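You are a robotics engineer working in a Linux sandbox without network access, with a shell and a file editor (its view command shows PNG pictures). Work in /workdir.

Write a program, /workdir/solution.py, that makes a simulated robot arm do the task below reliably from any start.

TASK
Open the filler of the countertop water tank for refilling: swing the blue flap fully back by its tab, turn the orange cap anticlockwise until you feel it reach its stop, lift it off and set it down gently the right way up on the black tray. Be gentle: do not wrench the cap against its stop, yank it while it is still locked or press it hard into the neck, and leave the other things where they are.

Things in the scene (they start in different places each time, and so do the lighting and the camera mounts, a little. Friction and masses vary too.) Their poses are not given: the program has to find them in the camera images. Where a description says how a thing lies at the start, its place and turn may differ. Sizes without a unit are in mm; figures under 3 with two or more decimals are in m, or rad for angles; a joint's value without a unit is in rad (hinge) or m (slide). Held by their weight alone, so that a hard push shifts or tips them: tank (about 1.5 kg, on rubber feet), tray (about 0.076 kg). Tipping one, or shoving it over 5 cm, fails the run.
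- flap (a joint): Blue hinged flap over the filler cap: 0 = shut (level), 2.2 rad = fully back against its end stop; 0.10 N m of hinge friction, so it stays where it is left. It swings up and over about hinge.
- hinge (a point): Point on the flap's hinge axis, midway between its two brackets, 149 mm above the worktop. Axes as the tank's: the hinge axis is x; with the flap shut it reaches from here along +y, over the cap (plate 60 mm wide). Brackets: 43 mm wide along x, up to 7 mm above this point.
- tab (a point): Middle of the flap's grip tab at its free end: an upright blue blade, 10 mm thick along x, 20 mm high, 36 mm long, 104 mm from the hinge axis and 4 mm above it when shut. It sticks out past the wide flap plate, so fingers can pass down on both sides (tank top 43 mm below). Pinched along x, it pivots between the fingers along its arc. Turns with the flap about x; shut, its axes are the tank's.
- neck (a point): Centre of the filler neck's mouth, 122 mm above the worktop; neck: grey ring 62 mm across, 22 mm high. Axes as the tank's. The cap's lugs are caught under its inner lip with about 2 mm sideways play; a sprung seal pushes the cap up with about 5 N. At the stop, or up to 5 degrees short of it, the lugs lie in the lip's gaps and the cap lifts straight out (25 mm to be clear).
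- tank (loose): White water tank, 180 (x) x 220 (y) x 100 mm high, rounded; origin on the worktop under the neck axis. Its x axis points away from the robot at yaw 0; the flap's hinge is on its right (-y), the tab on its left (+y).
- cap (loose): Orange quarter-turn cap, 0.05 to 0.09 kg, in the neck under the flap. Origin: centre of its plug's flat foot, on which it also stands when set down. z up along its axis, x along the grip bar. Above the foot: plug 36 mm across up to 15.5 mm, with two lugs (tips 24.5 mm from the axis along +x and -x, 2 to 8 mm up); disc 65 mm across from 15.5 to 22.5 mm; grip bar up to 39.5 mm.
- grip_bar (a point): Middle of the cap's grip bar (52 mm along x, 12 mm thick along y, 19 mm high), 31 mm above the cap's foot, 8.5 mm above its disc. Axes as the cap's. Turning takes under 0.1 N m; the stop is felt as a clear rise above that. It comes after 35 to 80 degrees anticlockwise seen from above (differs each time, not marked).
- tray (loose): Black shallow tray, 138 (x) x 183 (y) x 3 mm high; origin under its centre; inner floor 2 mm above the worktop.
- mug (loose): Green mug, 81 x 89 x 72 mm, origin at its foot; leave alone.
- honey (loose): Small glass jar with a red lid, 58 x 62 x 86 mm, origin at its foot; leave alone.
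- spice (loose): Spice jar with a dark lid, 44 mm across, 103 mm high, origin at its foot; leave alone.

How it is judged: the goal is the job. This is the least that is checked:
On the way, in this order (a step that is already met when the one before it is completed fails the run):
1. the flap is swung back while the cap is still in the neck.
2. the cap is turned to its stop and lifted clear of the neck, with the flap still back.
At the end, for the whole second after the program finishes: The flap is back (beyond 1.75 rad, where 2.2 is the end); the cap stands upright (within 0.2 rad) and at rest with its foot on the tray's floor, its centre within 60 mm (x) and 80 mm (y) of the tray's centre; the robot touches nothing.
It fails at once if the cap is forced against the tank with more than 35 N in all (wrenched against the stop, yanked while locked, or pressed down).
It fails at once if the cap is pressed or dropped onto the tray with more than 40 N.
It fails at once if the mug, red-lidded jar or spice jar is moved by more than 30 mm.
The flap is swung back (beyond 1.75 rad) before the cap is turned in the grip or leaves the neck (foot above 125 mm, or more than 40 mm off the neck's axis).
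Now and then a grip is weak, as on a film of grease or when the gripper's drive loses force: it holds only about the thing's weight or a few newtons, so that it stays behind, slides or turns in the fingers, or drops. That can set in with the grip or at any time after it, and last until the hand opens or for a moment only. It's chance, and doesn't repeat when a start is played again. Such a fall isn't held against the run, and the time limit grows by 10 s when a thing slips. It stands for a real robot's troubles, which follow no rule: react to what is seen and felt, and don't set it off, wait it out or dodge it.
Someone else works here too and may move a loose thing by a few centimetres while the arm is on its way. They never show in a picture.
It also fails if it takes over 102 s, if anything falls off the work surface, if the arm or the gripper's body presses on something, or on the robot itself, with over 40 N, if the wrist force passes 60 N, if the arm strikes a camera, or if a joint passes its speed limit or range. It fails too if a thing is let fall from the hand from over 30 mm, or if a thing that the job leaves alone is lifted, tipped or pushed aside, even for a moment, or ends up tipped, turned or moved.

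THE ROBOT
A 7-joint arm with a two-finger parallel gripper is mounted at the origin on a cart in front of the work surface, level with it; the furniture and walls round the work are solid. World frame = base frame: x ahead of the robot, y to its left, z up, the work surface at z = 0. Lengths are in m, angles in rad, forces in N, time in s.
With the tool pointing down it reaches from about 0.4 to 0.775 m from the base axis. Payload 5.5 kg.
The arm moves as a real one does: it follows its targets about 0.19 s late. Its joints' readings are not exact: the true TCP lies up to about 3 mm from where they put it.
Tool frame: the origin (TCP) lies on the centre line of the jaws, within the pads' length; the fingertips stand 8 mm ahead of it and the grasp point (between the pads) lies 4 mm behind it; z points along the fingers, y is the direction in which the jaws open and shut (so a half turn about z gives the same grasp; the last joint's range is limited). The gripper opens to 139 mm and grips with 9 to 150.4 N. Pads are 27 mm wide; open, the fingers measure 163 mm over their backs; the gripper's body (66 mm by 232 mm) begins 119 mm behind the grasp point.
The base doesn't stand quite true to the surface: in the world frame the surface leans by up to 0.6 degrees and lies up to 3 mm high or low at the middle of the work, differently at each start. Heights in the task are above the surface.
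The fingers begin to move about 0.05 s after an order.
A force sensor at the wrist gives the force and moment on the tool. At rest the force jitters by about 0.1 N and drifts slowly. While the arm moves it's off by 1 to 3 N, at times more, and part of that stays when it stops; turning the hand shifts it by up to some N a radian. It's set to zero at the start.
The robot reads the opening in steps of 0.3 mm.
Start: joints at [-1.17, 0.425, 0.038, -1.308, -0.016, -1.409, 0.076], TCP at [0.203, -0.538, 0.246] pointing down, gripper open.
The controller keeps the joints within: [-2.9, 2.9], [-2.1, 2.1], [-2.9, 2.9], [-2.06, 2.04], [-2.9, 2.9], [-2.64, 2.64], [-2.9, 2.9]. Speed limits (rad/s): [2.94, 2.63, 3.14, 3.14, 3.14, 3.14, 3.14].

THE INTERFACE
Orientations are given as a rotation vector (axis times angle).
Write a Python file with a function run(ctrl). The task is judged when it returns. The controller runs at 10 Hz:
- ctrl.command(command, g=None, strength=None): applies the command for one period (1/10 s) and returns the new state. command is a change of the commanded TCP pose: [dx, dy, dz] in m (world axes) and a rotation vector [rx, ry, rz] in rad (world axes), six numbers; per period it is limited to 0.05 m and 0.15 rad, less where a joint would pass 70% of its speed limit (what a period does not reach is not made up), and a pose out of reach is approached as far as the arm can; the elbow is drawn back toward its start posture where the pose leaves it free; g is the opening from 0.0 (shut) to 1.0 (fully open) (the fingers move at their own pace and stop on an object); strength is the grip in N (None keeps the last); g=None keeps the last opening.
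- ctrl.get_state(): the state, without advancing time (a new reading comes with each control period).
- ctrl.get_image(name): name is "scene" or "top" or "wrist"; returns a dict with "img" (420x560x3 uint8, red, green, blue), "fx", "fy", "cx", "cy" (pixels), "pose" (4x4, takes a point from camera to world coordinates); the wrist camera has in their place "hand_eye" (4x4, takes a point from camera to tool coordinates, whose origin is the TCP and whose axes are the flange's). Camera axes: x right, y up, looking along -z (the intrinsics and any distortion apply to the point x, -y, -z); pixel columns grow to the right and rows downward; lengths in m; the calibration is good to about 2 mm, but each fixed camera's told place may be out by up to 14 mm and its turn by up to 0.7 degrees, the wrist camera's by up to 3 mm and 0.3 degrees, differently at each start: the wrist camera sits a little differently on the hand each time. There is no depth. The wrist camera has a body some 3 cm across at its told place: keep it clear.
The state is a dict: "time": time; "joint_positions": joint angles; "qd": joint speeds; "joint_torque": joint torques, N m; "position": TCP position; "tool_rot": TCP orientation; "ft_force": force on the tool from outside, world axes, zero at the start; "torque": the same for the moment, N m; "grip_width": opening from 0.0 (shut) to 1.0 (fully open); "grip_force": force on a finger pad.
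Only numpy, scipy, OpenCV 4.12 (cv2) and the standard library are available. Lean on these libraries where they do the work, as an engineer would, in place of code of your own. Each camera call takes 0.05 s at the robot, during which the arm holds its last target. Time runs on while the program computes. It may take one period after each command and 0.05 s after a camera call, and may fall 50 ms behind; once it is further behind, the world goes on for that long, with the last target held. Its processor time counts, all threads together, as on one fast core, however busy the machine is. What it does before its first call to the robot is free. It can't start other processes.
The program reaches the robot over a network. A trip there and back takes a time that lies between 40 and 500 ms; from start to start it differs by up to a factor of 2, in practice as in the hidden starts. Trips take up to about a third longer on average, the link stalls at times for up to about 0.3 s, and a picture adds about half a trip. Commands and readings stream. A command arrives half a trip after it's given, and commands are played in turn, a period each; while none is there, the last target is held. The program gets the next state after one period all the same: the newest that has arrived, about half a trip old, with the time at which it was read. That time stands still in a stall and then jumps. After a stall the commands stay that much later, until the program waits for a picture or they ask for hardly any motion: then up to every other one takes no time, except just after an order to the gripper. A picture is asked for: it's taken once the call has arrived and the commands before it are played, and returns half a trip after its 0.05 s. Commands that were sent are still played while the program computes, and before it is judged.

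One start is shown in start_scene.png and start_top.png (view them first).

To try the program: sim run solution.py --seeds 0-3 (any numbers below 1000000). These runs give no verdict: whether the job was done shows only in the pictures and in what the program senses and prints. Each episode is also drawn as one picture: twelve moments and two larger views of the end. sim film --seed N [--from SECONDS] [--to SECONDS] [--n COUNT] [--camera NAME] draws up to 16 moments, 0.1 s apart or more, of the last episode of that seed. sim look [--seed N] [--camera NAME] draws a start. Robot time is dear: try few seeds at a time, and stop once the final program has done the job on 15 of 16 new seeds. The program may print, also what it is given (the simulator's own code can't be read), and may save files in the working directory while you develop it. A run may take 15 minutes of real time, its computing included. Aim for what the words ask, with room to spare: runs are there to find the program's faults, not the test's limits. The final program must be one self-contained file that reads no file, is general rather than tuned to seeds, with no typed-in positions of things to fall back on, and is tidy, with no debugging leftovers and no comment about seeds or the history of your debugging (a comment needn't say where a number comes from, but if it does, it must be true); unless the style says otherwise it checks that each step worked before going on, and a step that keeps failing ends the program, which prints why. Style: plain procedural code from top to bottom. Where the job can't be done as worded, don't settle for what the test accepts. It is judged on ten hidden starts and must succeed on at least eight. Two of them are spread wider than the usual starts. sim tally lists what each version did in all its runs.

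View /workdir/start_scene.png

View /workdir/start_top.png

```bash
cd /workdir; ls -la; sim --help; sim run --help; sim look --help; sim film --help; nproc; python3 -c "import cv2,scipy,numpy;print(cv2.__version__,scipy.__version__,numpy.__version__)"
```

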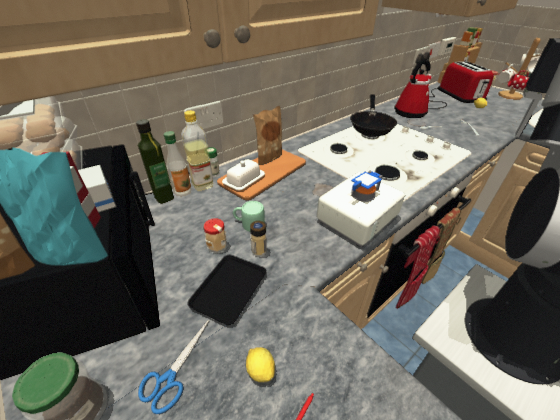

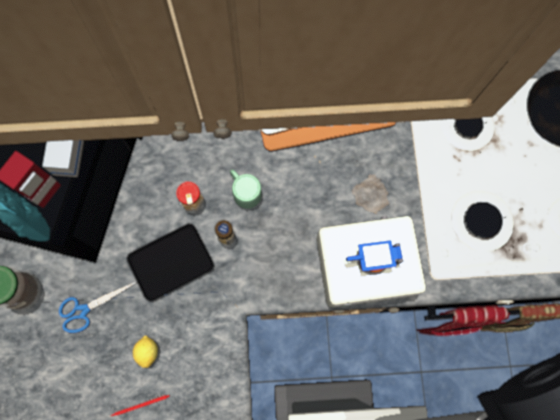

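```text
total 684
drwxr-xr-x  3 agent agent   4096 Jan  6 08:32 .
drwxr-xr-x 23 root  root    4096 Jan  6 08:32 ..
drwxr-xr-x  2 agent agent   4096 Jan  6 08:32 pics
-rw-r--r--  1 agent agent 388264 Jan  1  1970 start_scene.png
-rw-r--r--  1 agent agent 296300 Jan  1  1970 start_top.png
usage: sim [-h] {run,look,film,tally} ...

positional arguments:
  {run,look,film,tally}

options:
  -h, --help            show this help message and exit
usage: sim run [-h] [--seeds SEEDS] [--film] program

positional arguments:
  program

options:
  -h, --help     show this help message and exit
  --seeds SEEDS
  --film
usage: sim look [-h] [--seed SEED] [--camera CAMERA]

options:
  -h, --help       show this help message and exit
  --seed SEED
  --camera CAMERA
usage: sim film [-h] [--seed SEED] [--from START] [--to STOP] [--n N]
                [--camera CAMERA]

options:
  -h, --help       show this help message and exit
  --seed SEED
  --from START
  --to STOP
  --n N
  --camera CAMERA
4
4.12.0 1.16.1 2.3.5
```

```bash
cd /workdir; for s in 1 2 3; do sim look --seed $s --camera top; done; sim look --seed 1 --camera wrist; sim look --seed 1; ls -la pics
```

```text
picture: /workdir/pics/look_1.png
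picture: /workdir/pics/look_2.png
picture: /workdir/pics/look_3.png
picture: /workdir/pics/look_4.png
picture: /workdir/pics/look_5.png
total 1460
drwxr-xr-x 2 agent agent   4096 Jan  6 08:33 .
drwxr-xr-x 3 agent agent   4096 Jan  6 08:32 ..
-rw-r--r-- 1 agent agent 291327 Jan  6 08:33 look_1.png
-rw-r--r-- 1 agent agent 298619 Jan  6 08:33 look_2.png
-rw-r--r-- 1 agent agent 286695 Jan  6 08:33 look_3.png
-rw-r--r-- 1 agent agent 224745 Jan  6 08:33 look_4.png
-rw-r--r-- 1 agent agent 380015 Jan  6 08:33 look_5.png
```

```bash
cd /workdir; for s in 4 5 6 7 8 9; do sim look --seed $s --camera top; done; python3 -c "
import cv2,numpy as np
I=[cv2.imread(f'pics/look_{i}.png') for i in [1,2,3,6,7,8,9,10,11]]
print(I[0].shape)
cv2.imwrite('m.png',np.vstack([np.hstack(I[i:i+3]) for i in (0,3,6)]))"
```

View /workdir/m.png

View /workdir/pics/look_4.png

```text
picture: /workdir/pics/look_6.png
picture: /workdir/pics/look_7.png
picture: /workdir/pics/look_8.png
picture: /workdir/pics/look_9.png
picture: /workdir/pics/look_10.png
picture: /workdir/pics/look_11.png
(420, 560, 3)
```

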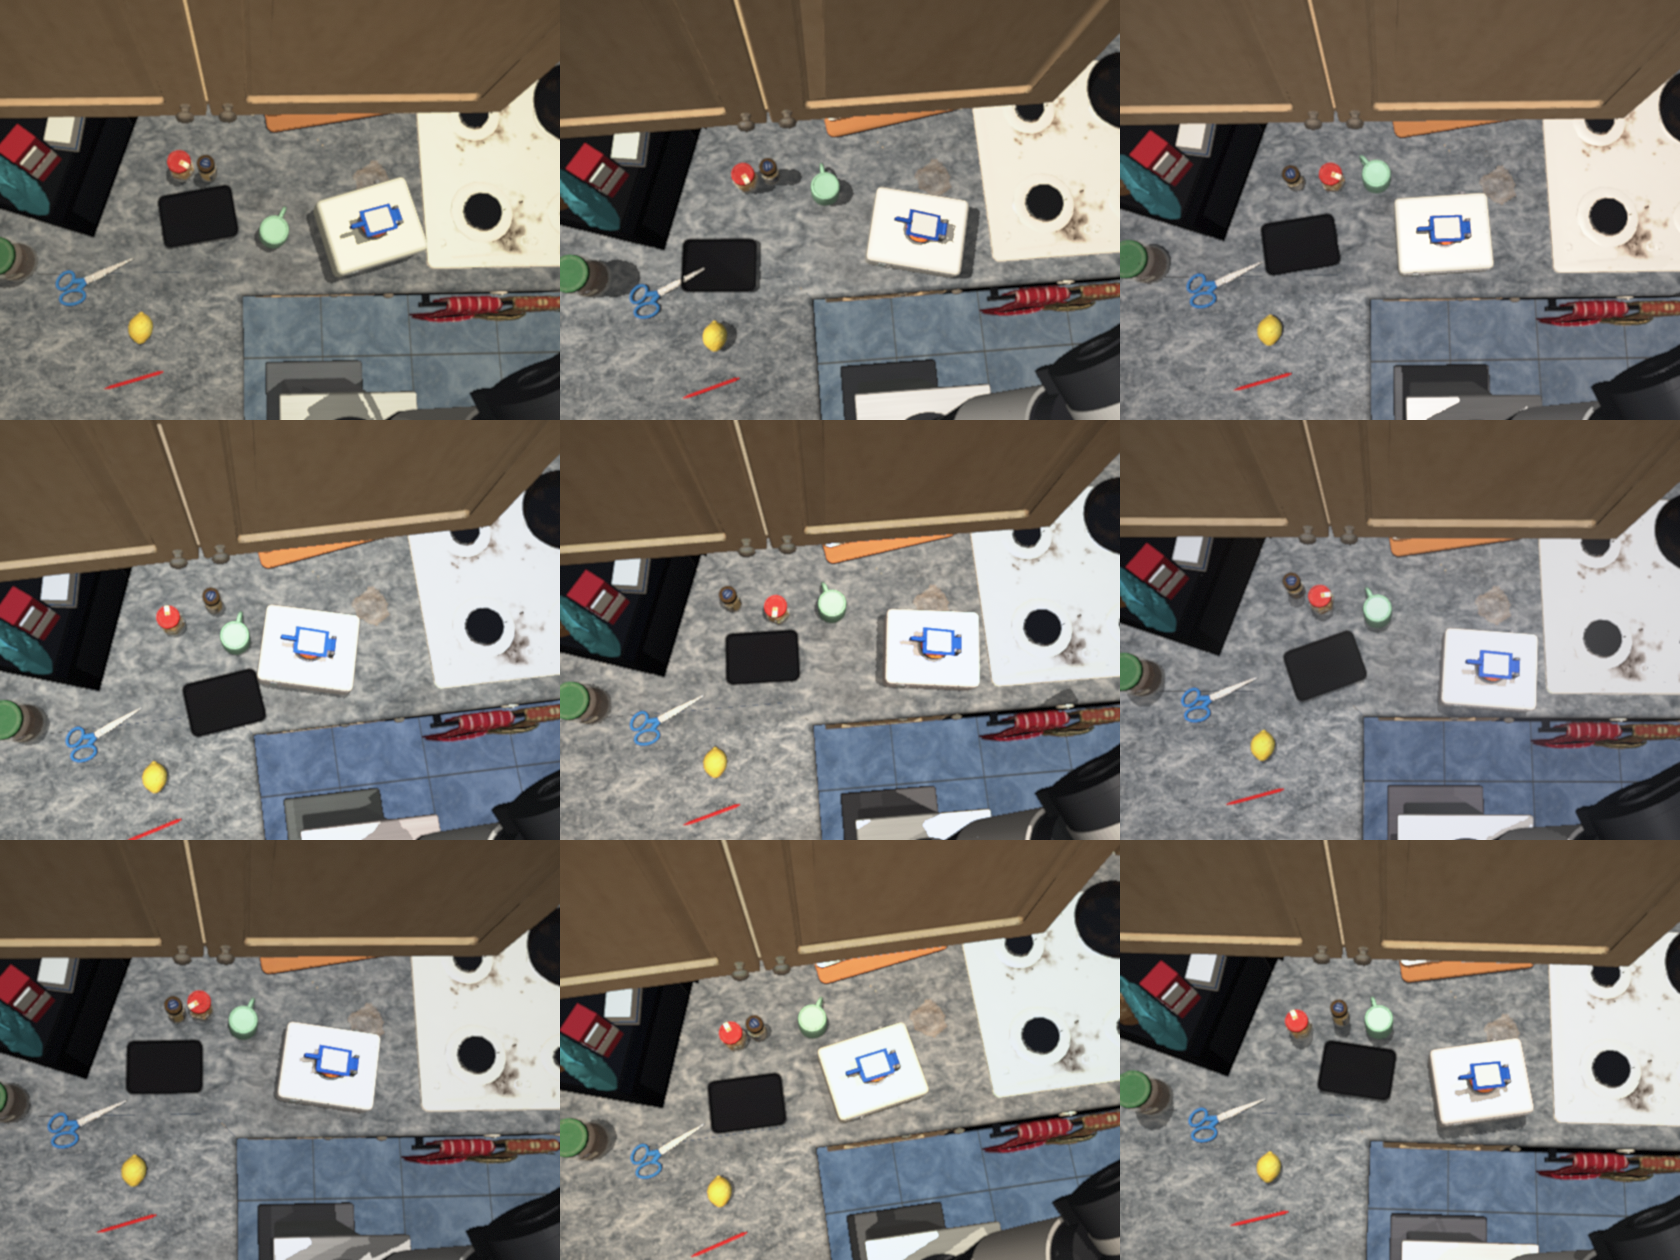

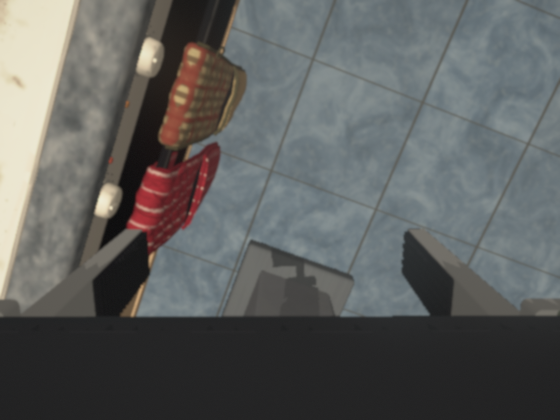

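```bash
cd /workdir; mkdir -p d; cat > p0.py <<'E'
import numpy as np, pickle
np.set_printoptions(precision=4,suppress=True)
from scipy.spatial.transform import Rotation as R
def run(ctrl):
    s=ctrl.get_state(); print(s); print(R.from_rotvec(s['tool_rot']).as_matrix())
    D={}
    for n in ('top','scene','wrist'):
        im=ctrl.get_image(n); D[n]=im
        print(n,{k:v for k,v in im.items() if k!='img'}, ctrl.get_state()['time'])
    pickle.dump(D,open('/workdir/d/p0.pkl','wb'))
E
sim run p0.py --seeds 1
```

```text
seed 1: ran (1.8 s)
  peaks (forces smoothed over 0.04 s; joint_speed as a share of its limit): {'wrist_N': 0.06, 'joint_speed': 0.0}
  printed:
    {'time': 0.0, 'joint_positions': array([-1.1704,  0.4254,  0.0377, -1.309 , -0.0155, -1.4088,  0.0764]), 'qd': array([-0.0009, -0.    ,  0.0012,  0.0009,  0.0009,  0.0005,  0.0003]), 'joint_torque': array([  0.4179, -61.5453,  -2.7709,  25.841 ,  -1.7666,   0.0061,
             0.0332]), 'position': array([ 0.2029, -0.5376,  0.2459]), 'tool_rot': array([-2.5833,  1.7863,  0.0016]), 'ft_force': array([0., 0., 0.]), 'torque': array([ 0.0026, -0.0059,  0.0017]), 'grip_force': 0.0, 'grip_width': 0.9992790194664745}
    [[ 0.3531 -0.9356 -0.0004]
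     [-0.9356 -0.3531  0.0013]
     [-0.0013 -0.0001 -1.    ]]
    top {'fx': 582.0453158585615, 'fy': 582.0453158585615, 'cx': 265.738750678491, 'cy': 210.13688477758964, 'pose': array([[-0.0186,  0.9843, -0.1755,  0.3256],
           [-0.9998, -0.0166,  0.0126,  0.2193],
           [ 0.0095,  0.1757,  0.9844,  1.4056],
           [ 0.    ,  0.    ,  0.    ,  1.    ]])} 0.1333
    scene {'fx': 303.5241233200029, 'fy': 303.5241233200029, 'cx': 279.70272074563934, 'cy': 210.78191325458698, 'pose': array([[-0.6702,  0.4615, -0.5812,  0.1165],
           [-0.7421, -0.4189,  0.5232,  0.652 ],
           [-0.002 ,  0.782 ,  0.6232,  0.6399],
           [ 0.    ,  0.    ,  0.    ,  1.    ]])} 0.2917
    wrist {'fx': 460.92135943366765, 'fy': 460.92135943366765, 'cx': 280.8611410428395, 'cy': 202.8901118108738, 'hand_eye': array([[-0.0003,  0.9727,  0.2321,  0.0833],
           [ 1.    ,  0.0002,  0.0006,  0.0016],
           [ 0.0005,  0.2321, -0.9727, -0.2319],
           [ 0.    ,  0.    ,  0.    ,  1.    ]])} 0.4583
1 run
```

```bash
cd /workdir; python3 -c "
import cv2,pickle,numpy as np
D=pickle.load(open('d/p0.pkl','rb'))
cv2.imwrite('m.png',cv2.resize(np.hstack([D['top']['img'],D['scene']['img']])[:,:,::-1],None,fx=1.75,fy=1.75,interpolation=cv2.INTER_CUBIC))"
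```

View /workdir/m.png

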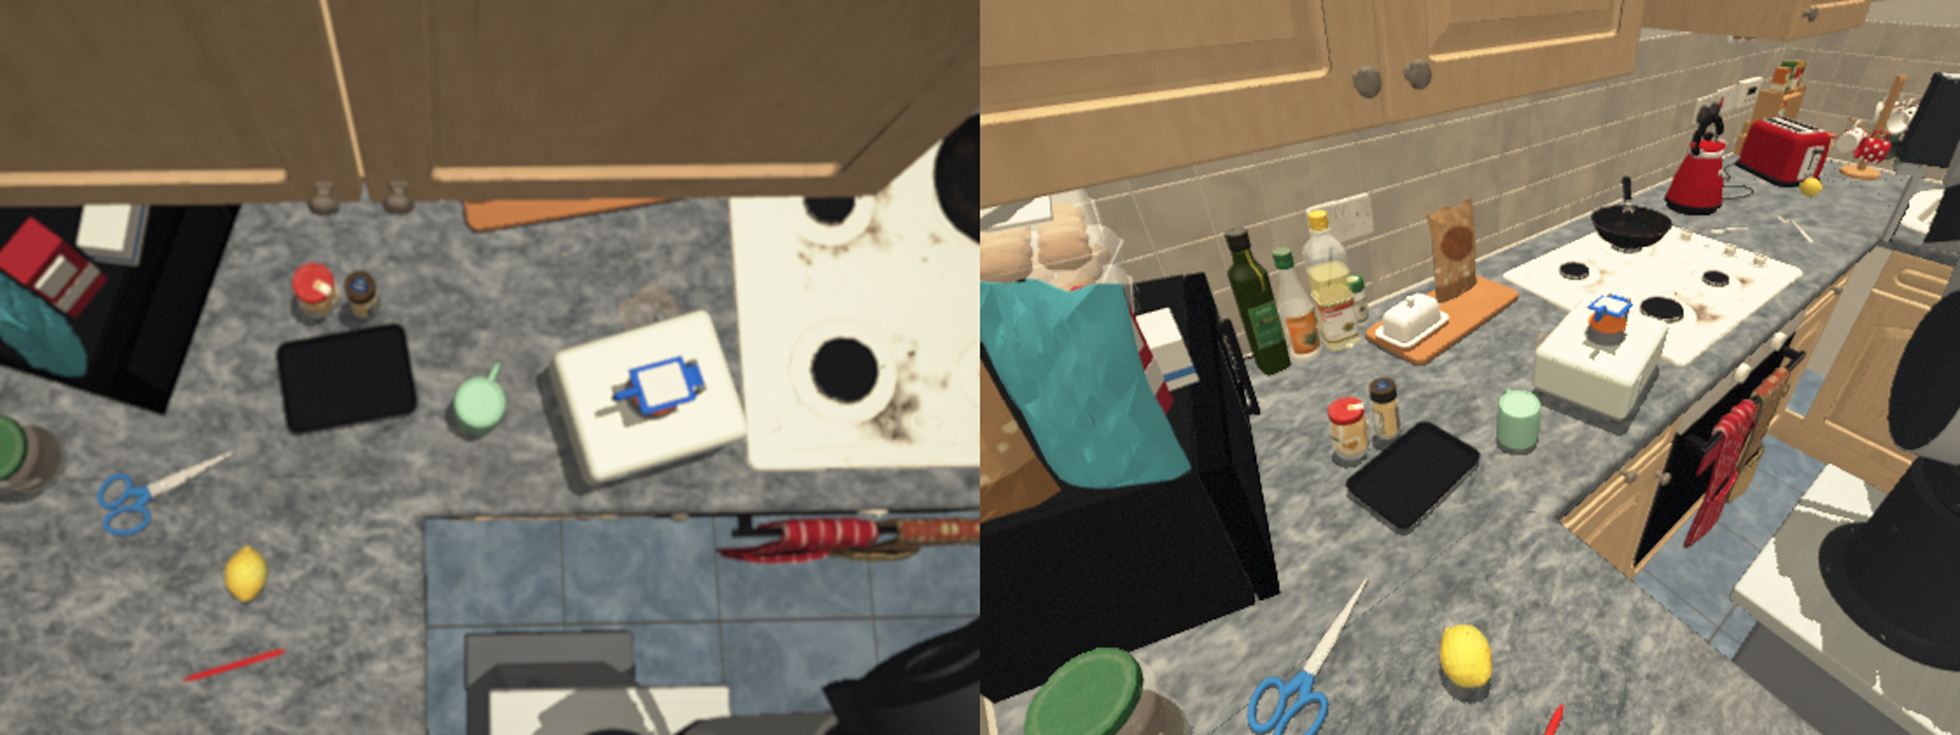

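```bash
cd /workdir; cat > tri.py <<'E'
import pickle,numpy as np
np.set_printoptions(precision=3,suppress=True)
D=pickle.load(open('d/p0.pkl','rb'))
def ray(c,u,v):
    d=c['pose'][:3,:3]@[(u-c['cx'])/c['fx'],-(v-c['cy'])/c['fy'],-1];return c['pose'][:3,3],d/np.linalg.norm(d)
def tri(a,b):
    A=0;B=0
    for o,d in (ray(D['top'],a[0]/1.75,a[1]/1.75),ray(D['scene'],(b[0]-980)/1.75,b[1]/1.75)):
        P=np.eye(3)-np.outer(d,d);A=A+P;B=B+P@o
    return np.linalg.solve(A,B)
print(tri((323,203),(1366,82)),tri((398,202),(1417,73)))
print('cupb corner',tri((878,192),(1635,70)))
print('flap',tri((662,385),(1610,303)),'tab',tri((622,394),(1594,313)))
print('tray',tri((347,378),(1413,475)))
print('micro',tri((165,412),(1279,592)))
E
python3 tri.py
```

```text
[0.631 0.331 0.533] [0.632 0.264 0.534]
cupb corner [ 0.653 -0.189  0.484]
flap [ 0.523 -0.036  0.171] tab [0.514 0.016 0.178]
tray [0.561 0.365 0.02 ]
micro [0.513 0.604 0.043]
```

```bash
cd /workdir; cat > p1.py <<'E'
import numpy as np, pickle
np.set_printoptions(precision=4,suppress=True)
from scipy.spatial.transform import Rotation as R
def down(h): return R.from_euler('z',h)*R.from_euler('x',np.pi)
def run(ctrl):
    s=ctrl.get_state(); P=s['position'].copy(); Q=R.from_rotvec(s['tool_rot'])
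    L=[];D=[]
    def move(p,q,T,g=None):
        nonlocal P,Q
        n=int(T*10); dp=np.array(p)-P; dr=(q*Q.inv()).as_rotvec()
        t=np.linspace(0,1,n+1); u=np.diff(t*t*(3-2*t))
        for k in u: L.append(ctrl.command(np.r_[dp*k,dr*k],g))
        P=np.array(p);Q=q
        for i in range(10): L.append(ctrl.command(np.zeros(6),g))
        s=L[-1]; print(s['time'],s['position']-P,(R.from_rotvec(s['tool_rot'])*Q.inv()).as_rotvec(),s['joint_positions'],s['ft_force'],s['torque'],s['grip_width'])
    def snap():
        d={n:ctrl.get_image(n) for n in ('wrist','scene','top')}; d['s']=ctrl.command(np.zeros(6)); D.append(d)
    move([.42,-.3,.26],down(-1.4),2)
    move([.50,-.02,.26],down(-1.57),2); snap()
    move([.50,.0,.21],down(-1.57),1,0.3); snap()
    move([.50,-.03,.21],down(0),2,0.); snap()
    move([.48,.34,.19],down(0),3,0.3); snap()
    pickle.dump((D,L),open('/workdir/d/p1.pkl','wb'))
E
sim run p1.py --seeds 1; python3 -c "
import cv2,pickle,numpy as np
D,L=pickle.load(open('d/p1.pkl','rb'))
cv2.imwrite('m.png',np.vstack([np.hstack([d[n]['img'] for n in ('wrist','scene','top')]) for d in D])[:,:,::-1])"
```

View /workdir/m.png

```text
seed 1: ran (18.74 s)
  peaks (forces smoothed over 0.04 s; joint_speed as a share of its limit): {'wrist_N': 0.92, 'joint_speed': 0.37}
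  printed:
    2.9667 [ 0.     -0.0004  0.0006] [-0.0014 -0.0001 -0.0003] [-0.5877  0.2892  0.0523 -1.4655 -0.0163 -1.3865  0.8657] [-0.3393  0.0841 -0.0909] [ 0.0117  0.0052 -0.0037] 0.9992790194664745
    5.9583 [ 0.0001 -0.0005  0.0006] [-0.0014  0.0001 -0.0003] [-0.0234  0.2516  0.0739 -1.5152 -0.0201 -1.3756  1.6224] [-0.554  -0.1698  0.0653] [ 0.0108  0.0089 -0.0047] 0.9992790194664745
    8.5667 [ 0.     -0.0004  0.0006] [-0.0013  0.0001 -0.0002] [ 0.0696  0.2932  0.0055 -1.5976 -0.003  -1.251   1.646 ] [-0.5137 -0.1769  0.0756] [ 0.0091  0.0031 -0.0084] 0.29938716654650327
    12.1583 [ 0.0002 -0.0004  0.0006] [-0.0001 -0.0016 -0.    ] [-0.0471  0.2778  0.0773 -1.6151 -0.0225 -1.248   0.0344] [ 0.637   1.5345 -0.0446] [ 0.0227 -0.001   0.0206] 0.003965392934390772
    16.7583 [ 0.0001 -0.0004  0.0006] [-0.0001 -0.0013 -0.0001] [ 0.6073  0.463   0.1095 -1.3952 -0.0519 -1.2852  0.7201] [0.4217 1.4207 0.0141] [ 0.0286 -0.0016  0.022 ] 0.29938716654650327
seed 1 drawn, picture: /workdir/pics/film_2_1.png
1 run
```

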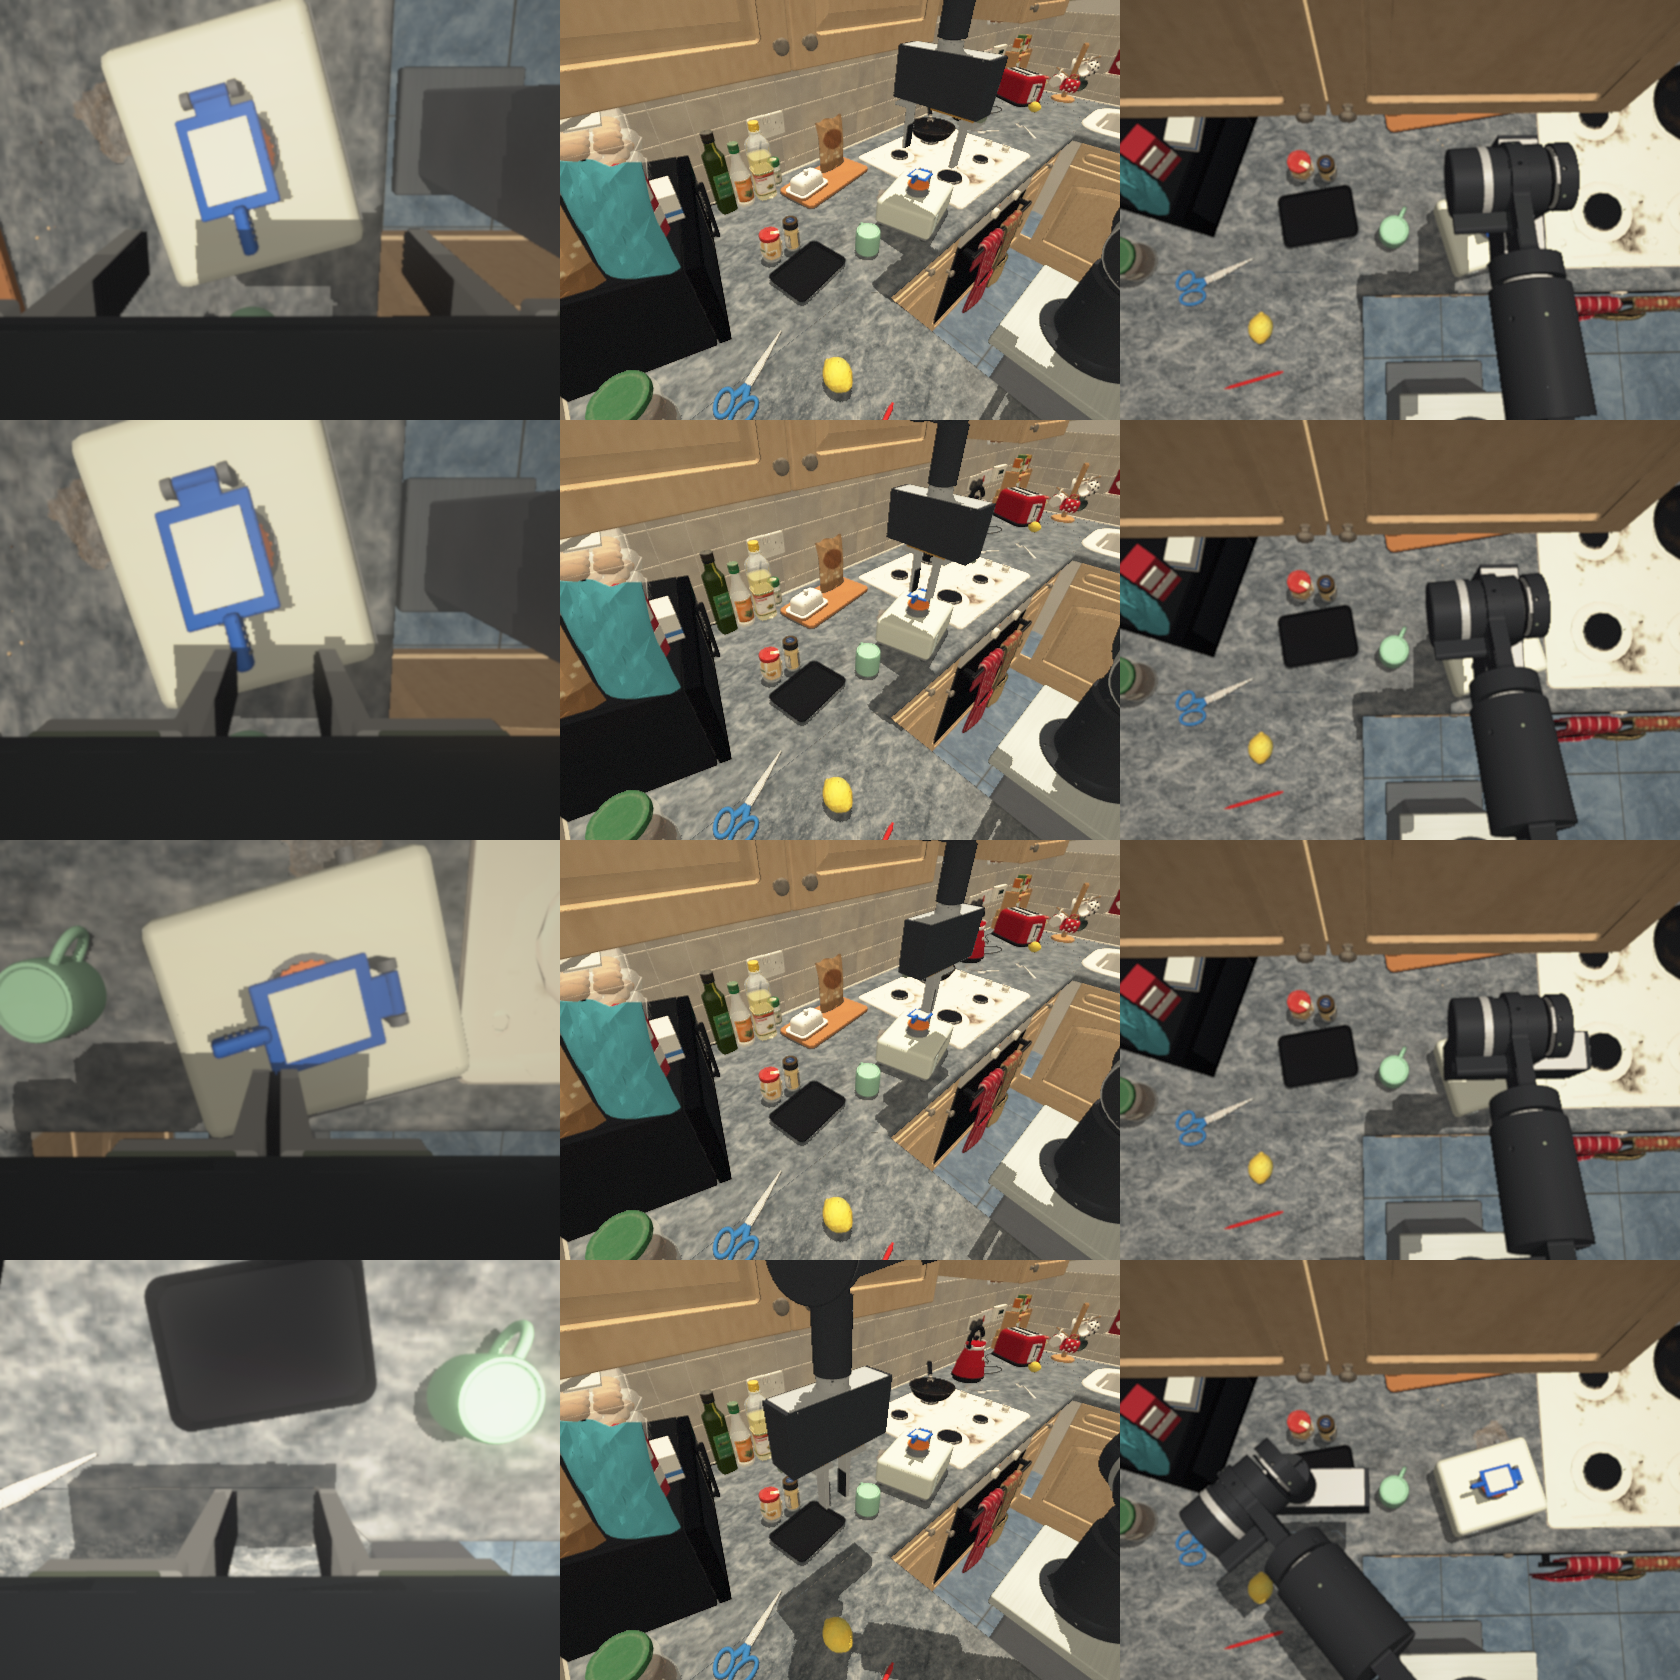

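```bash
cd /workdir; python3 -c "
import cv2,pickle,numpy as np
from scipy.spatial.transform import Rotation as R
D,L=pickle.load(open('d/p1.pkl','rb'))
out=[]
for d in D[:3]:
    c=d['wrist'];s=d['s'];T=np.eye(4);T[:3,:3]=R.from_rotvec(s['tool_rot']).as_matrix();T[:3,3]=s['position'];T=T@c['hand_eye']
    a=np.radians(17)
    xs,ys=np.meshgrid(np.arange(-300,300)/5e3,np.arange(-450,450)/5e3)
    P=np.stack([.521-xs*np.cos(a)-ys*np.sin(a),-.033-xs*np.sin(a)+ys*np.cos(a),0*xs+.152],-1)
    Q=(P-T[:3,3])@T[:3,:3]
    u=c['cx']+c['fx']*Q[...,0]/-Q[...,2];v=c['cy']-c['fy']*Q[...,1]/-Q[...,2]
    out.append(cv2.remap(c['img'],u.astype('f4'),v.astype('f4'),cv2.INTER_CUBIC))
cv2.imwrite('m.png',np.hstack(out)[:,:,::-1])"
```

View /workdir/m.png

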